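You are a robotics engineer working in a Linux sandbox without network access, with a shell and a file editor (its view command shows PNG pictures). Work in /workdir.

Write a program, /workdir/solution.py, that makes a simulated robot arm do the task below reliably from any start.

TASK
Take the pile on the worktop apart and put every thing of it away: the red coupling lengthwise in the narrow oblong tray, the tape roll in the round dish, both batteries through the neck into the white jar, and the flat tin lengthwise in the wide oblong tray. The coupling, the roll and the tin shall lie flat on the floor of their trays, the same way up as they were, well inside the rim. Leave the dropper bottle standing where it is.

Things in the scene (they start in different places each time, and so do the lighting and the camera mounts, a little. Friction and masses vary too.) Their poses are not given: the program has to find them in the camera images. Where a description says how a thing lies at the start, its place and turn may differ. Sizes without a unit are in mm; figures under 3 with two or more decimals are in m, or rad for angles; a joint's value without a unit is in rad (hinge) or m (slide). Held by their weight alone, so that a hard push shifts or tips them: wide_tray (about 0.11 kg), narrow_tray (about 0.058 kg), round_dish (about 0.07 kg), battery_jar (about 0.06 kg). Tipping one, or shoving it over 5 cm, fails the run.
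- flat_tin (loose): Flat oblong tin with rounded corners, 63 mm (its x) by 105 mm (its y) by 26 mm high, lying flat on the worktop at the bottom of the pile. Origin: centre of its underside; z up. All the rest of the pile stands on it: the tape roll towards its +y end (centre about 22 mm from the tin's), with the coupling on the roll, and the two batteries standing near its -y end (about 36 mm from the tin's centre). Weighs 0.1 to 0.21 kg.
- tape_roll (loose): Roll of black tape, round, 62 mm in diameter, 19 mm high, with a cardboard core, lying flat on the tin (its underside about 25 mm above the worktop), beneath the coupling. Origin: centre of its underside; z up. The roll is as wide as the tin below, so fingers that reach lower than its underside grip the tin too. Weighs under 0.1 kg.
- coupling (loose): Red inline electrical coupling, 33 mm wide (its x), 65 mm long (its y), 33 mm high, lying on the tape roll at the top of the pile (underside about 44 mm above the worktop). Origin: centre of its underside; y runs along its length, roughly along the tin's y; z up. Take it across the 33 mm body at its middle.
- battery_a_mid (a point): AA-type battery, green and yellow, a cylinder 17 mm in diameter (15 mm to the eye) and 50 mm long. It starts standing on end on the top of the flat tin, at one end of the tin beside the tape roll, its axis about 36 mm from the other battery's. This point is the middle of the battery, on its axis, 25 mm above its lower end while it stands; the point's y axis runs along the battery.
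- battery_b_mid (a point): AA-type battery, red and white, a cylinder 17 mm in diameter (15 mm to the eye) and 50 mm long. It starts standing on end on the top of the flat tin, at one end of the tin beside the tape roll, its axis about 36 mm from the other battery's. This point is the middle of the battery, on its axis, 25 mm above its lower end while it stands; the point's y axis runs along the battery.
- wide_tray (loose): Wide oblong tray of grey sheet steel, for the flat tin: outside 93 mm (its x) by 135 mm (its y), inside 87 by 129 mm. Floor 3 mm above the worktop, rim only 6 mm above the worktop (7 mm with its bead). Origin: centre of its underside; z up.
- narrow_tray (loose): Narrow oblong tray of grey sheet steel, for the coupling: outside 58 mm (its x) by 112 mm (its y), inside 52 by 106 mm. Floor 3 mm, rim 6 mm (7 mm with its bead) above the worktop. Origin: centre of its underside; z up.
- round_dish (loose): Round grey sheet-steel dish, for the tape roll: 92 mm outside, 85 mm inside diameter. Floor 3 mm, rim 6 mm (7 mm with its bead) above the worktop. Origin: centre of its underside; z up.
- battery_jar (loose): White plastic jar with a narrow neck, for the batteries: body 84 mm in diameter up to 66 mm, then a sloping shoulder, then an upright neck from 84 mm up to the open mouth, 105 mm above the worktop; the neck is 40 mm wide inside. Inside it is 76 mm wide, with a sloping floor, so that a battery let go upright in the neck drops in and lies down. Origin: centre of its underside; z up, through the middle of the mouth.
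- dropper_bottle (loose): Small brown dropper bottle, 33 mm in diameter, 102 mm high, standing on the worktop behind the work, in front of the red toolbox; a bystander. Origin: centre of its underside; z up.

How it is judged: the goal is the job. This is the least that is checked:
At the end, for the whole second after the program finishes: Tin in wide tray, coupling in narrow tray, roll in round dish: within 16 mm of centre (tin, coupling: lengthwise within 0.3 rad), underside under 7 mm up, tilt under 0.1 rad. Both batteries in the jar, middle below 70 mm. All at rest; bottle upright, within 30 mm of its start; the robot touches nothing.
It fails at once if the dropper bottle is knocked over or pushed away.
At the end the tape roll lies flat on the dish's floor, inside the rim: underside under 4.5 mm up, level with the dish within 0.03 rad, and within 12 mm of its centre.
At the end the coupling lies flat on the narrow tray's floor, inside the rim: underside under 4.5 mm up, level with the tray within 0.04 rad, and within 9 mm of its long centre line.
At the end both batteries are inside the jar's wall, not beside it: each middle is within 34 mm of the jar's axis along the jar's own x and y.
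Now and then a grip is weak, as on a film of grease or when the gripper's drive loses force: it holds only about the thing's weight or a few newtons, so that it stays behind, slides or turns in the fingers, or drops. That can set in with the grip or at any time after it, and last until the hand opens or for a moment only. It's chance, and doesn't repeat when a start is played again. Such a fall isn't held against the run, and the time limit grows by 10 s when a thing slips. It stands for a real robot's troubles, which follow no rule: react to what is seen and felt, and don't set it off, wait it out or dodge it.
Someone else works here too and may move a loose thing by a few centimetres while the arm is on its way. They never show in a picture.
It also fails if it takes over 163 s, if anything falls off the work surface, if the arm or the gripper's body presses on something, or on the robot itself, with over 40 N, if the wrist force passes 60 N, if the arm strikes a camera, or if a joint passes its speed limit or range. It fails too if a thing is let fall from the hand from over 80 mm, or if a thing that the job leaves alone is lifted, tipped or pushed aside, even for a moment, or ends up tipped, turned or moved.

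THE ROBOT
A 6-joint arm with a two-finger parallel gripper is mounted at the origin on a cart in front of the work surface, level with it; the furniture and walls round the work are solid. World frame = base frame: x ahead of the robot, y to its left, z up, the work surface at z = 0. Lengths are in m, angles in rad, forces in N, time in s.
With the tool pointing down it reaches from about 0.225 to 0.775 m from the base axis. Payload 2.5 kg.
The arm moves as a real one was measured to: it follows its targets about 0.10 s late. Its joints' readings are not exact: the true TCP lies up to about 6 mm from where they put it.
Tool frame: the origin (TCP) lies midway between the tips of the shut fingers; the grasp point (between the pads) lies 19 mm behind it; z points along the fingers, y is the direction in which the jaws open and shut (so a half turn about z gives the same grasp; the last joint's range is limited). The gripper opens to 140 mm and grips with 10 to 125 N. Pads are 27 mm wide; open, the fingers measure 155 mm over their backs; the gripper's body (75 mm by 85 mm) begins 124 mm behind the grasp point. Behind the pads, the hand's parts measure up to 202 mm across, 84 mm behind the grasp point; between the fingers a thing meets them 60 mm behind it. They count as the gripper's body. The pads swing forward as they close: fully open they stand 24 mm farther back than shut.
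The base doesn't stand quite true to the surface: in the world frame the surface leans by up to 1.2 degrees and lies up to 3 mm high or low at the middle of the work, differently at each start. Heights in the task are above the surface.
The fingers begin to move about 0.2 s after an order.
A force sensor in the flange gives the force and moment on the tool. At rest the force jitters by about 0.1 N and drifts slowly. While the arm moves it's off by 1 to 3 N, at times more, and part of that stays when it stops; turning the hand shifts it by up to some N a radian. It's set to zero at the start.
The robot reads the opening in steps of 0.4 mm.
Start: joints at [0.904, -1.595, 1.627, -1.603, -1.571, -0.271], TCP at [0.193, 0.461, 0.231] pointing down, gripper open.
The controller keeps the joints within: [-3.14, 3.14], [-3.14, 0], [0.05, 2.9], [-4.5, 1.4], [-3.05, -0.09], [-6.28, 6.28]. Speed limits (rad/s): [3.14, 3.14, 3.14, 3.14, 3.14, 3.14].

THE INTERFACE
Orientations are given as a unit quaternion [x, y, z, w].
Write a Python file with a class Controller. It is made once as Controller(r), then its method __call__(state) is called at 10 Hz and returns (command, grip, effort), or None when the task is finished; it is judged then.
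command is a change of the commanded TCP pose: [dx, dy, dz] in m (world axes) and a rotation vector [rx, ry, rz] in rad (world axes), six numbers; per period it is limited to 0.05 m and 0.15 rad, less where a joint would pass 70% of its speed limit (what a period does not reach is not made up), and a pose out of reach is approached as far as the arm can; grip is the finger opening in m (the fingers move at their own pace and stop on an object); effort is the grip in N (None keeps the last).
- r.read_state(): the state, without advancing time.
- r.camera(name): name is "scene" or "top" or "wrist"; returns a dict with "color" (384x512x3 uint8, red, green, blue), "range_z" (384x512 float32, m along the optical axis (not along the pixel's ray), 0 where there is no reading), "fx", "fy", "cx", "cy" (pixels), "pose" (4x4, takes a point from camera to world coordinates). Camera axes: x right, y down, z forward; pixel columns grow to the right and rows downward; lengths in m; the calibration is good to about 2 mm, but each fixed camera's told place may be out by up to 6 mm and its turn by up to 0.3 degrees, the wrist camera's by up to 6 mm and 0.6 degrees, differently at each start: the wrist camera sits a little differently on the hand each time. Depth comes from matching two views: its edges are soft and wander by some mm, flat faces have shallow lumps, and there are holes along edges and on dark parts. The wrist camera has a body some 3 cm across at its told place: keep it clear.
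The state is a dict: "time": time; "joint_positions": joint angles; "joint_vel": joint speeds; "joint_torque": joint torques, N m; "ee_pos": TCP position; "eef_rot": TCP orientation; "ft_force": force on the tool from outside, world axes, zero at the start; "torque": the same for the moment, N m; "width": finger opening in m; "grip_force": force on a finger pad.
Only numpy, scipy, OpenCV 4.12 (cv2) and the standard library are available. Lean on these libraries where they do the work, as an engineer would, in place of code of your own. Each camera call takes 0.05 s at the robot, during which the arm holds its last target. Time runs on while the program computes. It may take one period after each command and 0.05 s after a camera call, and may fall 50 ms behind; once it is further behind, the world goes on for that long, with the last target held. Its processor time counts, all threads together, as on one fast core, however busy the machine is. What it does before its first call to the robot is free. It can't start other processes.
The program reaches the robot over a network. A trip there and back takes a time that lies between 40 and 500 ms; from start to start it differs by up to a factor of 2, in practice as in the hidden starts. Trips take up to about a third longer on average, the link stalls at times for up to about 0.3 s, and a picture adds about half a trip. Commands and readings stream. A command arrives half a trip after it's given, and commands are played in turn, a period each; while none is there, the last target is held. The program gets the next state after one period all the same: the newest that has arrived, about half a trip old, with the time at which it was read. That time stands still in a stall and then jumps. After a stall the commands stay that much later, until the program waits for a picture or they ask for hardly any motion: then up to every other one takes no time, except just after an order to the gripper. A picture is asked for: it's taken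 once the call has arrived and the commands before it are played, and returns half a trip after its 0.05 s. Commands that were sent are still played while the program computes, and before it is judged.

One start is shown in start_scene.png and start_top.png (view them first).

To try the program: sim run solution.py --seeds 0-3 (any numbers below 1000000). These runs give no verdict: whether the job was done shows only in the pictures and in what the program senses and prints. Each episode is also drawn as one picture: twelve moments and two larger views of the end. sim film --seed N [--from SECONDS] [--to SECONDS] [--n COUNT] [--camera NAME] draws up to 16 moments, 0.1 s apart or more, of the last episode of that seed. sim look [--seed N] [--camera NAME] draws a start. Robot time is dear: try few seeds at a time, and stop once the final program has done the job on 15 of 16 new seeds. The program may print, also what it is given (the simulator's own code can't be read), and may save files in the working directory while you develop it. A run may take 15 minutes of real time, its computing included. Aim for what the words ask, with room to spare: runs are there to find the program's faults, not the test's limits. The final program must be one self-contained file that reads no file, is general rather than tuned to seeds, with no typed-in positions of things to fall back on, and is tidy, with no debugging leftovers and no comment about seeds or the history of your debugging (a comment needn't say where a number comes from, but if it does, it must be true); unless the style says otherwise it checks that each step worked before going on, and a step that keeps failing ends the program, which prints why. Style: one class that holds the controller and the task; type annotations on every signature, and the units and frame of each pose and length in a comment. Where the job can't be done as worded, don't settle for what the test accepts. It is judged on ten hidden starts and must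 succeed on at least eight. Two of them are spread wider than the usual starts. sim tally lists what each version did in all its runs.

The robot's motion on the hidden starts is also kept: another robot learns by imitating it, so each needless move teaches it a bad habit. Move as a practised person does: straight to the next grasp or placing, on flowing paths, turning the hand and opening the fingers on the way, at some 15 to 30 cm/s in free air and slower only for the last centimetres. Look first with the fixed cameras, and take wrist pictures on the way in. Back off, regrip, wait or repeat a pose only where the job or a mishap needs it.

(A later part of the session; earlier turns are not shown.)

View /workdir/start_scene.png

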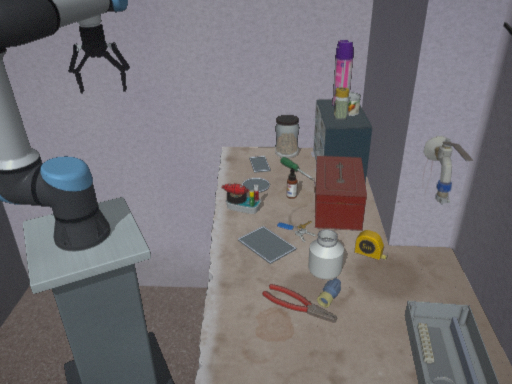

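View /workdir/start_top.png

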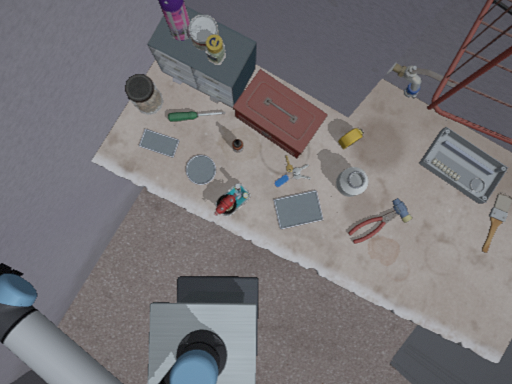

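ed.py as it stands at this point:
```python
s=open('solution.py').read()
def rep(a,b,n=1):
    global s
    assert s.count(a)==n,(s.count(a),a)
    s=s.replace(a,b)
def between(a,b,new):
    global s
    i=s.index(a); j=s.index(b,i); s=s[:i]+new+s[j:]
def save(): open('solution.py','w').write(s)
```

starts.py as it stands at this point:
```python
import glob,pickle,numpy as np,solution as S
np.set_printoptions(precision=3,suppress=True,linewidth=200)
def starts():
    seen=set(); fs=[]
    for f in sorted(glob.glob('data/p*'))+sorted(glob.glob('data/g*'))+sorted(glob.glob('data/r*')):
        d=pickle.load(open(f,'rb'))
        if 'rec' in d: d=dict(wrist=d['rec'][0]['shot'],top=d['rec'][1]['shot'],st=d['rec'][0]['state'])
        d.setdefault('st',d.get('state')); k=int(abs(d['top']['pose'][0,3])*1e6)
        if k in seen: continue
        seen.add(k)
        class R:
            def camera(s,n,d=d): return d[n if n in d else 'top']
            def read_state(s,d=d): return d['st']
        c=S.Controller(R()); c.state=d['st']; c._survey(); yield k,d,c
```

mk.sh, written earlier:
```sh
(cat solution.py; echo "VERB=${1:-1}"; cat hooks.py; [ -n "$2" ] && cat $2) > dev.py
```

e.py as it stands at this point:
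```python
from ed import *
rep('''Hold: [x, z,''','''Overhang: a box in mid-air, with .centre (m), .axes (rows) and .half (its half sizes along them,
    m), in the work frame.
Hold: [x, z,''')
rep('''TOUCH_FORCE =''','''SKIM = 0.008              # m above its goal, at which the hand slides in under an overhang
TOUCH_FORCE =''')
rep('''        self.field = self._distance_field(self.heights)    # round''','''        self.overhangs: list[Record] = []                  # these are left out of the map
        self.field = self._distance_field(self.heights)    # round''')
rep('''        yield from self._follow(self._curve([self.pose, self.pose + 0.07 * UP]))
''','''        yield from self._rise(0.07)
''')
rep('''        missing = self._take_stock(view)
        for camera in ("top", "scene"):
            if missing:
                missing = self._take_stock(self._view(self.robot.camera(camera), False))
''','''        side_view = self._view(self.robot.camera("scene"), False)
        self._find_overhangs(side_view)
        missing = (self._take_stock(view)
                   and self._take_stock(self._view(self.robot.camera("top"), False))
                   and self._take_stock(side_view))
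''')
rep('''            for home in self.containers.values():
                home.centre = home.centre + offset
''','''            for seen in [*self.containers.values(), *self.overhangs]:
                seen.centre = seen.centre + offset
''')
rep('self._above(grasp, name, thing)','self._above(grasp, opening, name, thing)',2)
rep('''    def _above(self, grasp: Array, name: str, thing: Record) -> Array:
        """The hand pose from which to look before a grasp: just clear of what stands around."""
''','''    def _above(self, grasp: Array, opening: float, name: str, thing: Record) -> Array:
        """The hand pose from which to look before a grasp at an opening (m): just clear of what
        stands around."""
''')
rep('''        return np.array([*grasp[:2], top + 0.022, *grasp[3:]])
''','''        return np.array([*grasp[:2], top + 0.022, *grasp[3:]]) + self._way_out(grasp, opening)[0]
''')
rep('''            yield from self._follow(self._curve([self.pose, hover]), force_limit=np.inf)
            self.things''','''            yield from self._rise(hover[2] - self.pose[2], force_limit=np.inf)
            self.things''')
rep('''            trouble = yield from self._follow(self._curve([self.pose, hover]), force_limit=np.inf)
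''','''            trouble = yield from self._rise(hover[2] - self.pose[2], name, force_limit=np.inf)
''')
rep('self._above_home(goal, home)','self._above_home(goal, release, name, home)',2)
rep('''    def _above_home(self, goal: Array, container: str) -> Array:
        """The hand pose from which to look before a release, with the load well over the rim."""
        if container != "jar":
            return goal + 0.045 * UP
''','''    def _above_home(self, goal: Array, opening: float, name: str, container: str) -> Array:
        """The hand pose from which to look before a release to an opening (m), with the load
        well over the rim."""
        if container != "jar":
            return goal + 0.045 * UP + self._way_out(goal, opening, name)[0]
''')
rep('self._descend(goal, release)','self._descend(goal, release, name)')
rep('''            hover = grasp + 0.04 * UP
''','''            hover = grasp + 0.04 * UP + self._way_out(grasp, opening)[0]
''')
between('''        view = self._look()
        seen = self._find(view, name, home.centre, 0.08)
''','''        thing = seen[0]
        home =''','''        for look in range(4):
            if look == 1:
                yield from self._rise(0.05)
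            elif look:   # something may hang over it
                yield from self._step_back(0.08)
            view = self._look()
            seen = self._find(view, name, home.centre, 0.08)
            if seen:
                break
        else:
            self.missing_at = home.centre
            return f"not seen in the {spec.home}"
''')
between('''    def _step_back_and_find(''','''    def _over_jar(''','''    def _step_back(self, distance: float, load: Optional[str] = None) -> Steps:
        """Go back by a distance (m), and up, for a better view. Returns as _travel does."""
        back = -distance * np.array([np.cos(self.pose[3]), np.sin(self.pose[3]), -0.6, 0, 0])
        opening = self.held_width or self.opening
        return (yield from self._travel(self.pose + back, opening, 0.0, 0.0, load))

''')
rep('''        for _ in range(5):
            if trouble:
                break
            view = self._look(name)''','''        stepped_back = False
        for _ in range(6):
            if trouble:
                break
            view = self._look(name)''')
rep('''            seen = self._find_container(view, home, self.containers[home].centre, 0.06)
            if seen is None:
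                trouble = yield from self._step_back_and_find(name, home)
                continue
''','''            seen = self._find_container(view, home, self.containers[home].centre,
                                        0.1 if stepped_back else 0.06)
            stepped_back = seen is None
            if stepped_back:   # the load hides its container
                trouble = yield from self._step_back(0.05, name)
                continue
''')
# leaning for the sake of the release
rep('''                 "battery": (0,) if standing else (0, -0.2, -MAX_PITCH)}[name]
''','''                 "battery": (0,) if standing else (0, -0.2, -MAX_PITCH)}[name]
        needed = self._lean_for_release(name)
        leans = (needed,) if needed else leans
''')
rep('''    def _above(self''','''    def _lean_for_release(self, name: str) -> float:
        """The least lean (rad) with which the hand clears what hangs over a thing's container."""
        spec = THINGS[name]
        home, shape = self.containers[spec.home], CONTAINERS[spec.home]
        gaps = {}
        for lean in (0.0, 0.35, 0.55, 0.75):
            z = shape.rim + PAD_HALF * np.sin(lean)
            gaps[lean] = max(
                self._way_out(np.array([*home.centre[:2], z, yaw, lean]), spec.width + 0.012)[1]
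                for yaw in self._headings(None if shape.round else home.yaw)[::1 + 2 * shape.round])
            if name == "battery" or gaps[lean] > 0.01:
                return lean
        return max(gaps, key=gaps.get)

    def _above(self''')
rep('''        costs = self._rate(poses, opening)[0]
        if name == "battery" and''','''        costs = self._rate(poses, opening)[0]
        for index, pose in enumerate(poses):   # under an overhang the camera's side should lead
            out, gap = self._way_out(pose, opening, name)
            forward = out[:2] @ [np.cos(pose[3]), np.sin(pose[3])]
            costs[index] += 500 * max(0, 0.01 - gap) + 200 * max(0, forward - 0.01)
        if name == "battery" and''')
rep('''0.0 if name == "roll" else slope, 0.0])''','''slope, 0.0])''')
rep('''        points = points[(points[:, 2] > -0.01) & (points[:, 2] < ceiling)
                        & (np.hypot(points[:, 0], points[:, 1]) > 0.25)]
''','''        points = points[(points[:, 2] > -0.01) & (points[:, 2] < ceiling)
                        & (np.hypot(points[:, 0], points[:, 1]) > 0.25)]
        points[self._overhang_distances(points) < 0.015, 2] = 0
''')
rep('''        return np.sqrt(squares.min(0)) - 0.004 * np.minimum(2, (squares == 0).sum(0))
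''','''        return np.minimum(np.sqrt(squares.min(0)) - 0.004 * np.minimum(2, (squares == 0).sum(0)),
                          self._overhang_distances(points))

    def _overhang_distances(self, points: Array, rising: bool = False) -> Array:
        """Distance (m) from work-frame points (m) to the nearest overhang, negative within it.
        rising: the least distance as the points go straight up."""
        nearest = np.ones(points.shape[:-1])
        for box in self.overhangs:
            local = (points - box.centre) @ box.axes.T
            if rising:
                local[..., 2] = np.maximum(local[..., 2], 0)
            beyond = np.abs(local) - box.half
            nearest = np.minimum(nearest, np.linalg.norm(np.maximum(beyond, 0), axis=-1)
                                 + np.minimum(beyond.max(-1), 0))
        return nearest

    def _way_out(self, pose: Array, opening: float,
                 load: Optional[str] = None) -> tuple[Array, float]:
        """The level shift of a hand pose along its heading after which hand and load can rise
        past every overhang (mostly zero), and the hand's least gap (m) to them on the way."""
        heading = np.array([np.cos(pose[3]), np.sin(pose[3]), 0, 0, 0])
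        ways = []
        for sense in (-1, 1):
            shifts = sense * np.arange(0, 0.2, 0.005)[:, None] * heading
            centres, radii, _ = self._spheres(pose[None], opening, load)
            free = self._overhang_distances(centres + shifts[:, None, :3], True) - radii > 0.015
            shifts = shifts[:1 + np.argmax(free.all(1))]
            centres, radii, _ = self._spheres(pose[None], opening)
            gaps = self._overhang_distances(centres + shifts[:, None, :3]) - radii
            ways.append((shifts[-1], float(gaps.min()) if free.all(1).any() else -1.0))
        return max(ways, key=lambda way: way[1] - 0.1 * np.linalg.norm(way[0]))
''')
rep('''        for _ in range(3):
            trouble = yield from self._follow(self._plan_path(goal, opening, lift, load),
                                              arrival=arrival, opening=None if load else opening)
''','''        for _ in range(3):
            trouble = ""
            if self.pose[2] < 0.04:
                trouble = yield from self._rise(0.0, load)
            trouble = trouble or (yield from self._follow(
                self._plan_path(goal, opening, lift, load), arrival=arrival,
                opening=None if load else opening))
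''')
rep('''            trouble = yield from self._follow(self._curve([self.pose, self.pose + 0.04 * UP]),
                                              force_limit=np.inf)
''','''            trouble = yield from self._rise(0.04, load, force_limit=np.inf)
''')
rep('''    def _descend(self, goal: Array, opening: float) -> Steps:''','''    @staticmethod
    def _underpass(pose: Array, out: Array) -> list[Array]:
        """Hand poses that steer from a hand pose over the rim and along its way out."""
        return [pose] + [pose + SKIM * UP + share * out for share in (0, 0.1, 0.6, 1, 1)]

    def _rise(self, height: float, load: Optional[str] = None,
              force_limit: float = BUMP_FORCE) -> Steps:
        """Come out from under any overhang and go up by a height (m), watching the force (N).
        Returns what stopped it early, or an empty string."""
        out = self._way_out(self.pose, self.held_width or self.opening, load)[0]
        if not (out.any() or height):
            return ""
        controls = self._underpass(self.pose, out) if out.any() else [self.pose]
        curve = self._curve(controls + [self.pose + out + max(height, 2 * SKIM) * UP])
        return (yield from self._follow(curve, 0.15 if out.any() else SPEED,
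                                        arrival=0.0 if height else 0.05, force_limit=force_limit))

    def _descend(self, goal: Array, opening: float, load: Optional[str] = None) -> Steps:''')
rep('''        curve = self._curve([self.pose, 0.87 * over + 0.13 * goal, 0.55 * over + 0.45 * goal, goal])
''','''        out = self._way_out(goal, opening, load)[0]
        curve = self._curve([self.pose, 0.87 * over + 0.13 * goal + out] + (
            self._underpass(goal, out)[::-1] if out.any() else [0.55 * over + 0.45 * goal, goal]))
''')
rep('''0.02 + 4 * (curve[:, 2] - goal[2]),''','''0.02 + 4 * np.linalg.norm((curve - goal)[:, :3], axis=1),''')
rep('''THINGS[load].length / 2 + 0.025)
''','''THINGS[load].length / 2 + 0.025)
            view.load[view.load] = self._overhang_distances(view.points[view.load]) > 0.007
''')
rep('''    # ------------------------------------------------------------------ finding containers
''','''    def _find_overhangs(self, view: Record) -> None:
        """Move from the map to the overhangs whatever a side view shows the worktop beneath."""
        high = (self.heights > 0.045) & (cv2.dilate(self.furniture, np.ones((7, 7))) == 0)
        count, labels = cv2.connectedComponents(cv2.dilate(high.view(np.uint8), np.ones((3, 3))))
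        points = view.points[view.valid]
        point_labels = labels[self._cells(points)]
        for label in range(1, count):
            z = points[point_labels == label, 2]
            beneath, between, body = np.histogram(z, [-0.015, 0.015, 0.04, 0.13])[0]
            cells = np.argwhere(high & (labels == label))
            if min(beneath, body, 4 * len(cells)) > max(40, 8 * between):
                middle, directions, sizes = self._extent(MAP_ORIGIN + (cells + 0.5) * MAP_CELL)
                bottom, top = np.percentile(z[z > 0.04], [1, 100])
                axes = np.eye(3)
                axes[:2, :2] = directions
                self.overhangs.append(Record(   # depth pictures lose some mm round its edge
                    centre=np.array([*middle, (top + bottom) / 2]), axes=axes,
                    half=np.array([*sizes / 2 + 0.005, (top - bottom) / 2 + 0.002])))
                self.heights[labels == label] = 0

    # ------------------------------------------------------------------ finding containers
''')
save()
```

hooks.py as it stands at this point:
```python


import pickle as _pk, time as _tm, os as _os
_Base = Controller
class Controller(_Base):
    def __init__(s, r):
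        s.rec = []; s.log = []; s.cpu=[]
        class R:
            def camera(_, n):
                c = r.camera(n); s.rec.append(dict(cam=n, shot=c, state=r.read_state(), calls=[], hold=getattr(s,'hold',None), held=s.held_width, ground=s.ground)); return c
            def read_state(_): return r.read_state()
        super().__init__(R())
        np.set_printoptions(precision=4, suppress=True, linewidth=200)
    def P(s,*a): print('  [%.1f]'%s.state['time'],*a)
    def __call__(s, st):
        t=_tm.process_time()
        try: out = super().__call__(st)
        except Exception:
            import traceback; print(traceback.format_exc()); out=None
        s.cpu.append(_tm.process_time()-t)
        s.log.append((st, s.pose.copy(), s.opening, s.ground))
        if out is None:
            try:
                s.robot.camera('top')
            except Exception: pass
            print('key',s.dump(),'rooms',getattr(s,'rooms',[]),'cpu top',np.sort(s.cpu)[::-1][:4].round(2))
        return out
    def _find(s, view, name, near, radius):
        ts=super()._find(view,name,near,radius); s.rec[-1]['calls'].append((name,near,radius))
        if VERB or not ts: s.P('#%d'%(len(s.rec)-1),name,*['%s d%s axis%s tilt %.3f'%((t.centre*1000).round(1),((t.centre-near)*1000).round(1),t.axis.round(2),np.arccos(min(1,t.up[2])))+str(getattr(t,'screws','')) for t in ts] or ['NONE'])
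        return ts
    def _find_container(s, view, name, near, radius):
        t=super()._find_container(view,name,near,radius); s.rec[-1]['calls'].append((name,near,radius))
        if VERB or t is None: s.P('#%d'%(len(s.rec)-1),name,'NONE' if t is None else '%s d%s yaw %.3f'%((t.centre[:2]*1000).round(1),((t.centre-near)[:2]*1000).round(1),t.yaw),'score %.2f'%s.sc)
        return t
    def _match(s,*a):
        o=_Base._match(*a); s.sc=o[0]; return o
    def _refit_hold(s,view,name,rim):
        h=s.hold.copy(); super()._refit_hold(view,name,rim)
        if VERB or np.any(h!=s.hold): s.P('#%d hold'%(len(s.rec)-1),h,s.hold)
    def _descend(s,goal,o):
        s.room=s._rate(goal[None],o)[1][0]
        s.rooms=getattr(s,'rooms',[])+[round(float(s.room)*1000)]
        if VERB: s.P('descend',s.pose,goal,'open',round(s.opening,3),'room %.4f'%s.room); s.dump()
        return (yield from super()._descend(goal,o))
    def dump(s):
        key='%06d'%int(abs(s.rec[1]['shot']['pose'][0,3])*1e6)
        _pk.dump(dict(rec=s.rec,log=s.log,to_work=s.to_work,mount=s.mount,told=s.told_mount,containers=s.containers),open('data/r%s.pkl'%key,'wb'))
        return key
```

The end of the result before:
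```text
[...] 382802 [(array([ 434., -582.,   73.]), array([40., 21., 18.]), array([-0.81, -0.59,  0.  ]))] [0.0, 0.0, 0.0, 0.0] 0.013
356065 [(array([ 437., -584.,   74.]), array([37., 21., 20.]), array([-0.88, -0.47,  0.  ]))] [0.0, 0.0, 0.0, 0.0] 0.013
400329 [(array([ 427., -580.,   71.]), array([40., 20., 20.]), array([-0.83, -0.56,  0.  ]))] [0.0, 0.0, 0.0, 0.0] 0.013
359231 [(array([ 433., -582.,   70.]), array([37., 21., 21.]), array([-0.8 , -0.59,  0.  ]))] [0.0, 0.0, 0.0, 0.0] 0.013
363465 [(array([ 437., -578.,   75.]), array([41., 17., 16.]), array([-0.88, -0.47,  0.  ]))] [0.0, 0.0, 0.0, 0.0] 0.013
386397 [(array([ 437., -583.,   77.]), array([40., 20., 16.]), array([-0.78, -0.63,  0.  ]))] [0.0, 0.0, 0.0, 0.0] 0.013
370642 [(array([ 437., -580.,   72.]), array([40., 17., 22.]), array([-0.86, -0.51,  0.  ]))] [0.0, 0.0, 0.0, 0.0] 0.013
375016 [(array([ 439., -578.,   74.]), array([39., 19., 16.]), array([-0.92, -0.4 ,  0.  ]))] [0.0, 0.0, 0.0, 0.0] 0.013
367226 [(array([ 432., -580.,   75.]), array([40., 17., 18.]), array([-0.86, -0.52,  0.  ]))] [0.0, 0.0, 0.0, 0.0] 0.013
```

```bash
cd /workdir && cat > e.py <<'E'
from ed import *
rep('''            trouble = ""
            if self.pose[2] < 0.04:
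                trouble = yield from self._rise(0.0, load)
            trouble = trouble or (yield from self._follow(
''','''            trouble = (yield from self._rise(0.0, load)) or (yield from self._follow(
''')
rep('''        heading = np.array([np.cos(pose[3]), np.sin(pose[3]), 0, 0, 0])
        ways''','''        if self._overhang_distances(pose[:3]) > 0.2:
            return np.zeros(5), 0.1
        heading = np.array([np.cos(pose[3]), np.sin(pose[3]), 0, 0, 0])
        ways''')
rep('''        needed = self._lean_for_release(name)
''','''        needed = 0.0 if name == "battery" else self._lean_for_release(name)
''')
rep('''if name == "battery" or gaps[lean] > 0.01''','''if gaps[lean] > 0.01''')
save()
E
python3 e.py; python3 - <<'E'
from starts import *
h=np.histogram
def H(z,b):
    o=h(z,b); print('   ',o[0],end=''); return o
np.histogram=H
for k,d,c in starts():
    print(k,'scene' in d)
    if k==367226: break
E
sed -i 's/def _descend(s,goal,o):/def _descend(s,goal,o,load=None):/; s/super()._descend(goal,o))/super()._descend(goal,o,load))/; s/s.rec\[1\]/s.rec[1]/' hooks.py; sh mk.sh 1; sim run dev.py --seeds 104-105 2>&1 | cut -c1-200
```

```text
    [ 39  22 108]    [427   0 269]    [138 125 354]    [ 8  1 21]    [19 49 92]    [47 30 54]    [0 0 2]    [136 131 180]    [10  0  0]    [69  0  0]    [13 74 20]    [20 34 95]370354 True
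    [314   0 155]    [ 13   4 194]    [ 4 16 10]    [13 22 51]    [  1   6 125]    [5 2 2]    [ 0  7 17]    [0 0 6]    [ 4  0 88]    [ 3 33 13]381944 True
    [15 23 69]    [ 88  68 459]    [105  88 289]    [383   0 216]    [ 0 30  4]    [0 2 0]    [ 0 15  7]    [10 68  0]    [48 27 57]    [41  0  0]    [159 143 203]    [213   0   0]    [  8 103  26]    [0 0 3]404747 True
    [0 0 0]    [391   0 258]    [ 0 11 29]    [ 65  91 141]    [140 146 377]    [25 63  0]    [22  1  4]    [31 34  9]    [0 2 2]    [160 189 214]    [114   0   0]    [50 44 61]    [ 3 43 16]    [0 0 0]    [0 0 0]390340 True
    [23 18 77]    [383   0 305]    [15 51 54]    [  3  38 166]    [ 7 46 36]    [113 121 281]    [ 5  7 14]    [121 141 202]    [40 52 64]    [100   0   0]    [ 37 121  34]    [1 0 0]    [0 0 0]349025 True
    [15  8 33]    [428   3 254]    [21  0  0]    [ 83  65 322]    [ 0  2 27]    [ 28  80 120]    [ 2  4 11]    [ 46  73 148]    [ 0 19 12]    [38 39 63]    [10 13 17]    [ 6 49 19]    [5 0 0]    [0 0 1]382802 True
    [14 10 32]    [425   8 296]    [58 70 44]    [ 0 23 18]    [195 252 310]    [ 91  98 340]    [ 68  61 107]    [188 209 218]    [80  0  0]    [77 93 12]    [1 0 0]    [0 0 1]    [0 0 0]356065 True
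    [ 6  2 12]    [396   0 295]    [137 130 631]    [ 59  93 129]    [ 51 128   0]    [24  0  1]    [0 0 5]    [ 1 24 19]    [ 97 116 188]    [218   0   0]    [11 18 53]    [19 45 21]    [0 0 2]400329 True
    [25 25 92]    [427   1 291]    [137 175 466]    [0 0 0]    [ 1 52  0]    [ 29  53 118]    [25 38 24]    [61 66 78]    [159 193 231]    [ 8 21 10]    [28 51 21]    [0 0 0]359231 True
    [30 22 83]    [398   0 248]    [ 0 38 16]    [27 35 37]    [  0  37 103]    [29 32 27]    [116 107 288]    [ 7 25 36]    [17 36 25]    [58 33 72]    [136 183 185]    [18 66 28]    [0 0 2]363465 True
    [16  5 31]    [106 222 287]    [389   5 278]    [49 67 45]    [21 55 31]    [0 0 0]    [127 135 311]    [ 4  3 25]    [133 173 213]    [54 58 81]    [128   0   0]    [38 94 45]    [0 0 0]386397 True
    [0 0 0]    [ 49  47 149]    [387   1 287]    [ 0 52 39]    [18 47 44]    [ 22 100 233]    [109 124 410]    [ 0  2 19]    [34 55 36]    [27 27 89]    [ 5  2 23]    [ 29  52 134]    [128   0   0]    [0 0 2]370642 True
    [18 15 38]    [385   0 255]    [25  0  0]    [111  78 518]    [ 74 124 174]    [0 0 0]    [18  6  6]    [0 3 1]    [33 38 67]    [ 5 17 94]    [2 0 0]    [ 0  7 10]    [7 2 0]    [0 0 0]    [0 0 1]375016 True
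    [ 1  3 16]    [52 44 32]    [354   2 241]    [  0  65 192]    [29 69 50]    [179 172 429]    [0 0 0]    [44 24  4]    [212 188 197]    [75 49 63]    [166   0   0]    [0 0 3]    [ 0  0 14]367226 True
seed 104: ran (38.78 s, 0.86 s of it while the program computed)
  peaks (forces smoothed over 0.04 s; joint_speed as a share of its limit): {'wrist_N': 6.19, 'joint_speed': 0.39}
  printed:
      [0.0] #2 jar [512.6 -43.8] d[ 12.6 -43.8] yaw 0.000 score 0.63
      [0.0] #2 dish [652.6 -30. ] d[152.6 -30. ] yaw 0.000 score 0.85
      [0.0] #2 wide tray [ 412.4 -517.4] d[ -87.6 -517.4] yaw 1.541 score 0.76
      [0.0] #2 narrow tray [ 408.8 -343.8] d[ -91.2 -343.8] yaw 1.797 score 0.85
      [0.0] #2 coupling [544.9 122.8  57.7] d[ 44.9 122.8  57.7] axis[-0.03  1.    0.  ] tilt 0.000
      [3.0] #3 coupling [546.  121.2  60.1] d[ 1.2 -1.6  2.5] axis[-0.06  1.    0.  ] tilt 0.004[-0.2769 -0.0215  0.9607]
      [3.0] descend [0.5449 0.1228 0.1013 1.6032 0.    ] [0.546  0.1212 0.0501 1.6341 0.    ] open 0.057 room 0.0133
      [4.1] #4 narrow tray [ 408.8 -343. ] d[-1.2  2.4] yaw 1.767 score 0.83
      [4.1] #4 roll [545.4 121.   34.2] d[  0.5  -1.8 -23.5] axis[ 1.  0. -0.] tilt 0.007
      [6.9] #5 hold [-0.     -0.0101  0.      0.    ] [-0.     -0.0101  0.      0.    ]
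      [6.9] #5 narrow tray [ 414.2 -339.4] d[4.2 6. ] yaw 1.797 score 0.49
      [6.9] descend [ 0.41   -0.3454  0.0559  1.7971 -0.    ] [ 0.4142 -0.3394  0.0101  1.7971 -0.    ] open 0.0 room 0.0097
      [8.3] #6 coupling [ 414.4 -339.5   19.4] d[ 0.2 -0.2 19.4] axis[-0.23  0.97  0.01] tilt 0.007[-0.2636 -0.0678  0.9622]
      [8.3] #6 narrow tray [ 415.4 -340.6] d[ 1.2 -1.2] yaw 1.827 score 0.60
      [10.9] #7 roll [545.2 121.5  34.2] d[-0.2  0.4  0. ] axis[ 1.  0. -0.] tilt 0.007
      [10.9] descend [0.5454 0.121  0.099  1.7971 0.    ] [0.5452 0.1215 0.0284 1.7971 0.    ] open 0.086 room 0.0194
      [12.1] #8 dish [652.6 -30.4] d[-1.2  1.2] yaw 0.000 score 0.83
      [12.1] #8 battery [568.6  64.3  50.2] d[ 23.7 -58.5  -7.4] axis[0. 0. 1.] tilt 0.000 [533.1  60.5  50.4] d[-11.7 -62.3  -7.3] axis[0. 0. 1.] tilt 0.000
      [14.0] #9 hold [ 0.     -0.0058 -0.      0.    ] [ 0.     -0.0058 -0.      0.    ]
      [14.0] #9 dish [658.  -27.4] d[4.2 4.2] yaw 0.000 score 0.54
      [14.0] descend [ 0.6538 -0.0316  0.0523  1.7971  0.    ] [ 0.658  -0.0274  0.0074  1.7971  0.    ] open 0.0 room 0.0263
      [15.3] #10 roll [658.3 -28.3  11.6] d[ 0.3 -0.9 11.6] axis[ 1.  0. -0.] tilt 0.005
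      [15.3] #10 dish [658.  -30.4] d[ 0. -3.] yaw 0.000 score 0.62
      [17.2] #11 battery [568.6  62.4  50.6] d[ 0.1 -1.9  0.4] axis[0. 0. 1.] tilt 0.000 [533.6  58.1  50.3] d[-35.   -6.2   0.1] axis[0. 0. 1.] tilt 0.000
      [17.2] descend [0.5686 0.0643 0.0995 0.4881 0.    ] [0.5686 0.0624 0.0607 0.4881 0.    ] open 0.041 room 0.0105
      [18.2] #12 jar NONE score 0.24
      [18.2] #12 tin [546.2  95.5  11.6] d[  1.3 -27.3 -46.1] axis[-0.12  0.99  0.  ] tilt 0.002
      [19.7] #13 hold [ 0.      0.0101 -1.5708  0.    ] [ 0.      0.0101 -1.5708  0.    ]
      [19.7] #13 jar [521.5 -40.3] d[7.7 5. ] yaw 0.000 score 0.60
      [19.7] descend [ 0.5138 -0.0454  0.1653  0.4881  0.    ] [ 0.5215 -0.0403  0.1071  0.4881  0.    ] open 0.0 room 0.0815
      [22.6] #15 battery [532.6  59.1  50.5] d[-1.   1.   0.1] axis[0. 0. 1.] tilt 0.000
      [22.6] descend [0.5336 0.0581 0.099  0.4881 0.    ] [0.5326 0.0591 0.0605 0.4881 0.    ] open 0.041 room 0.0241
      [23.4] #15 tin [546.1  95.8  11.6] d[  1.2 -27.  -46. ] axis[-0.13  0.99  0.  ] tilt 0.001
      [25.0] #16 hold [ 0.      0.0101 -1.5708  0.    ] [ 0.      0.0101 -1.5708  0.    ]
      [25.0] #16 jar [523.3 -39.9] d[1.9 0.4] yaw 0.000 score 0.59
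      [25.0] descend [ 0.5215 -0.0403  0.1652  0.4881  0.    ] [ 0.5233 -0.0399  0.1071  0.4881  0.    ] open 0.0 room 0.0788
      [28.6] #18 tin [547.5  97.4  11.7] d[1.5 1.5 0.1] axis[-0.12  0.99 -0.  ] tilt 0.002
      [28.6] descend [0.5457 0.0985 0.0468 1.698  0.35  ] [0.5472 0.1    0.0104 1.6921 0.35  ] open 0.087 room 0.0428
      [29.6] #19 wide tray [ 412.4 -517.8] d[-1.2  1.2] yaw 1.541 score 0.75
      [34.6] #20 hold [-0.002  -0.0022 -0.35    0.    ] [-0.002  -0.0022 -0.35    0.    ]
      [34.6] #20 wide tray [ 416.6 -517.2] d[3.  1.8] yaw 1.571 score 0.33
      [34.6] descend [ 0.4145 -0.4866  0.0613 -1.6008  0.35  ] [ 0.4166 -0.5198  0.0136 -1.5708  0.35  ] open 0.0 room 0.0283
      [36.6] #21 tin [ 416.4 -517.2   14.7] d[-0.2 -0.  14.7] axis[ 0.02  1.   -0.  ] tilt 0.001
      [36.6] #21 wide tray [ 415.4 -515.4] d[-1.2  1.8] yaw 1.571 score 0.45
    Everything is put away.
    key 370354 rooms [13, 10, 19, 26, 10, 82, 24, 79, 43, 28] cpu top [0.17 0.09 0.07 0.07]
seed 105: ran (44.33 s, 1.06 s of it while the program computed)
  peaks (forces smoothed over 0.04 s; joint_speed as a share of its limit): {'wrist_N': 7.06, 'joint_speed': 0.42}; upsets: ['wide_tray was moved 29 mm at 2.6 s']
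  printed:
      [0.0] #2 wide tray [621.2 211.2] d[121.2 211.2] yaw 1.571 score 0.86
      [0.0] #2 dish [ 507.6 -398.8] d[   7.6 -398.8] yaw 0.000 score 0.84
      [0.0] #2 narrow tray [ 460. -540.] d[ -40. -540.] yaw 1.601 score 0.68
      [0.0] #2 jar [447.4 -90. ] d[-52.6 -90. ] yaw 0.000 score 0.68
      [0.0] #2 coupling [598.7  74.2  60.2] d[98.7 74.2 60.2] axis[-0.59  0.81  0.  ] tilt 0.000
      [3.5] #3 coupling [589.   65.1  60.6] d[-9.7 -9.1  0.4] axis[-0.54  0.84  0.01] tilt 0.010[-0.231  -0.1599  0.9597]
      [3.5] descend [0.5966 0.077  0.1033 2.2023 0.35  ] [0.5871 0.068  0.0532 2.1421 0.35  ] open 0.057 room 0.0129
      [4.7] #4 narrow tray [ 460.3 -539.1] d[10. 10.] yaw 1.601 score 0.66
      [4.7] #4 roll [591.4  61.6  34.6] d[ -7.2 -12.6 -25.6] axis[ 1.  0. -0.] tilt 0.003
      [9.7] #5 hold [-0.0007 -0.0081 -0.35    0.    ] [-0.0007 -0.0081 -0.35    0.    ]
      [9.7] #5 narrow tray [ 457.5 -549.1] d[7.2 0. ] yaw 1.631 score 0.53
      [9.7] descend [ 0.4485 -0.4876  0.0564 -1.5408  0.35  ] [ 0.4577 -0.5525  0.0132 -1.5108  0.35  ] open 0.0 room 0.0088
      [12.3] #6 coupling [ 457.5 -548.3   19.8] d[-0.   0.8 19.8] axis[-0.08  1.   -0.04] tilt 0.042[0.2838 0.0626 0.9568]
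      [12.3] #6 narrow tray [ 456.3 -546.1] d[-1.2  3. ] yaw 1.661 score 0.42
      [16.2] #7 roll [588.3  59.4  34.5] d[-3.2 -2.2 -0.1] axis[ 1. -0.  0.] tilt 0.006
      [17.2] #8 roll [590.2  59.1  34.4] d[ 1.9 -0.3 -0.1] axis[ 1.   -0.    0.01] tilt 0.008
      [17.2] descend [ 0.5883  0.0594  0.0995 -0.9872  0.    ] [ 0.5902  0.0591  0.0286 -0.9872  0.    ] open 0.086 room 0.0216
      [18.4] #9 dish [ 507.9 -399.1] d[10.   8.8] yaw 0.000 score 0.82
      [18.4] #9 battery [632.9  19.3  51.1] d[ 34.2 -54.9  -9.1] axis[0. 0. 1.] tilt 0.000 [601.1   1.2  51. ] d[  2.5 -73.   -9.1] axis[0. 0. 1.] tilt 0.000
      [21.4] #10 hold [-0.     -0.0058  0.      0.    ] [-0.     -0.0058  0.      0.    ]
      [21.4] #10 dish [ 502.7 -404.9] d[4.8 3. ] yaw 0.000 score 0.52
      [21.4] descend [ 0.4979 -0.4079  0.0496 -0.9872 -0.    ] [ 0.5027 -0.4049  0.0074 -0.9872 -0.    ] open 0.0 room 0.0495
      [23.0] #11 roll [ 502.3 -404.3   11.8] d[-0.4  0.6 11.8] axis[ 1. -0.  0.] tilt 0.002
      [23.0] #11 dish [ 500.9 -403.7] d[-1.8  1.2] yaw 0.000 score 0.61
      [25.7] #12 battery [632.9  19.   51. ] d[-0.  -0.2 -0. ] axis[0. 0. 1.] tilt 0.000 [600.3   0.8  50.9] d[-32.6 -18.5  -0.1] axis[0. 0. 1.] tilt 0.000
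      [25.7] descend [0.6329 0.0193 0.1032 0.06   0.    ] [0.6329 0.019  0.0611 0.06   0.    ] open 0.041 room 0.0110
      [26.7] #13 jar NONE score 0.28
      [26.7] #13 tin [597.3  40.5  11.7] d[ -1.3 -33.7 -48.4] axis[-0.5   0.86 -0.  ] tilt 0.003
      [28.6] #14 hold [ 0.      0.0101 -1.5708  0.    ] [ 0.      0.0101 -1.5708  0.    ]
      [28.6] #14 jar [441.3 -97.5] d[3.5 1.6] yaw 0.000 score 0.58
      [28.6] descend [ 0.4377 -0.0991  0.1645  0.06    0.    ] [ 0.4413 -0.0975  0.1071  0.06    0.    ] open 0.0 room 0.1238
      [31.7] #16 battery [600.2   1.5  50.9] d[-0.1  0.7  0. ] axis[0. 0. 1.] tilt 0.000
      [31.7] descend [0.6003 0.0008 0.1006 0.06   0.    ] [0.6002 0.0015 0.061  0.06   0.    ] open 0.041 room 0.0417
      [32.5] #16 tin [597.9  42.1  11.7] d[ -0.8 -32.  -48.4] axis[-0.48  0.88 -0.  ] tilt 0.002
      [34.4] #17 hold [ 0.      0.0101 -1.5708  0.    ] [ 0.      0.0101 -1.5708  0.    ]
      [34.4] #17 jar [442.5 -97.4] d[1.2 0.1] yaw 0.000 score 0.58
      [34.4] descend [ 0.4413 -0.0975  0.1647  0.06    0.    ] [ 0.4425 -0.0974  0.1071  0.06    0.    ] open 0.0 room 0.1099
      [37.8] #19 tin [597.6  41.5  11.8] d[-0.3 -0.6  0.1] axis[-0.5   0.87  0.  ] tilt 0.004
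      [37.8] descend [ 0.5979  0.0421  0.0666 -1.0668  0.    ] [ 0.5976  0.0415  0.0055 -1.0517  0.    ] open 0.087 room 0.0606
      [38.9] #20 wide tray [642.7 229.7] d[31.2 27.6] yaw 1.571 score 0.68
      [40.7] #21 hold [-0.     -0.0063  0.      0.    ] [-0.     -0.0063  0.      0.    ]
      [40.7] #21 wide tray [634.2 220.6] d[1.2 0. ] yaw 1.571 score 0.38
      [40.7] descend [ 0.633   0.2206  0.0546 -1.5708 -0.    ] [ 0.6342  0.2206  0.0087 -1.5708 -0.    ] open 0.0 room 0.0258
      [42.1] #22 tin [633.8 220.5  14.8] d[-0.4 -0.1 14.8] axis[ 0.  1. -0.] tilt 0.002
      [42.1] #22 wide tray [632.4 222.4] d[-1.8  1.8] yaw 1.601 score 0.53
    Everything is put away.
    key 381944 rooms [13, 9, 22, 49, 11, 124, 42, 110, 61, 26] cpu top [0.17 0.09 0.09 0.08]
seed 104 drawn, picture: /workdir/pics/film_55_104.png
seed 105 drawn, picture: /workdir/pics/film_55_105.png
2 run
```

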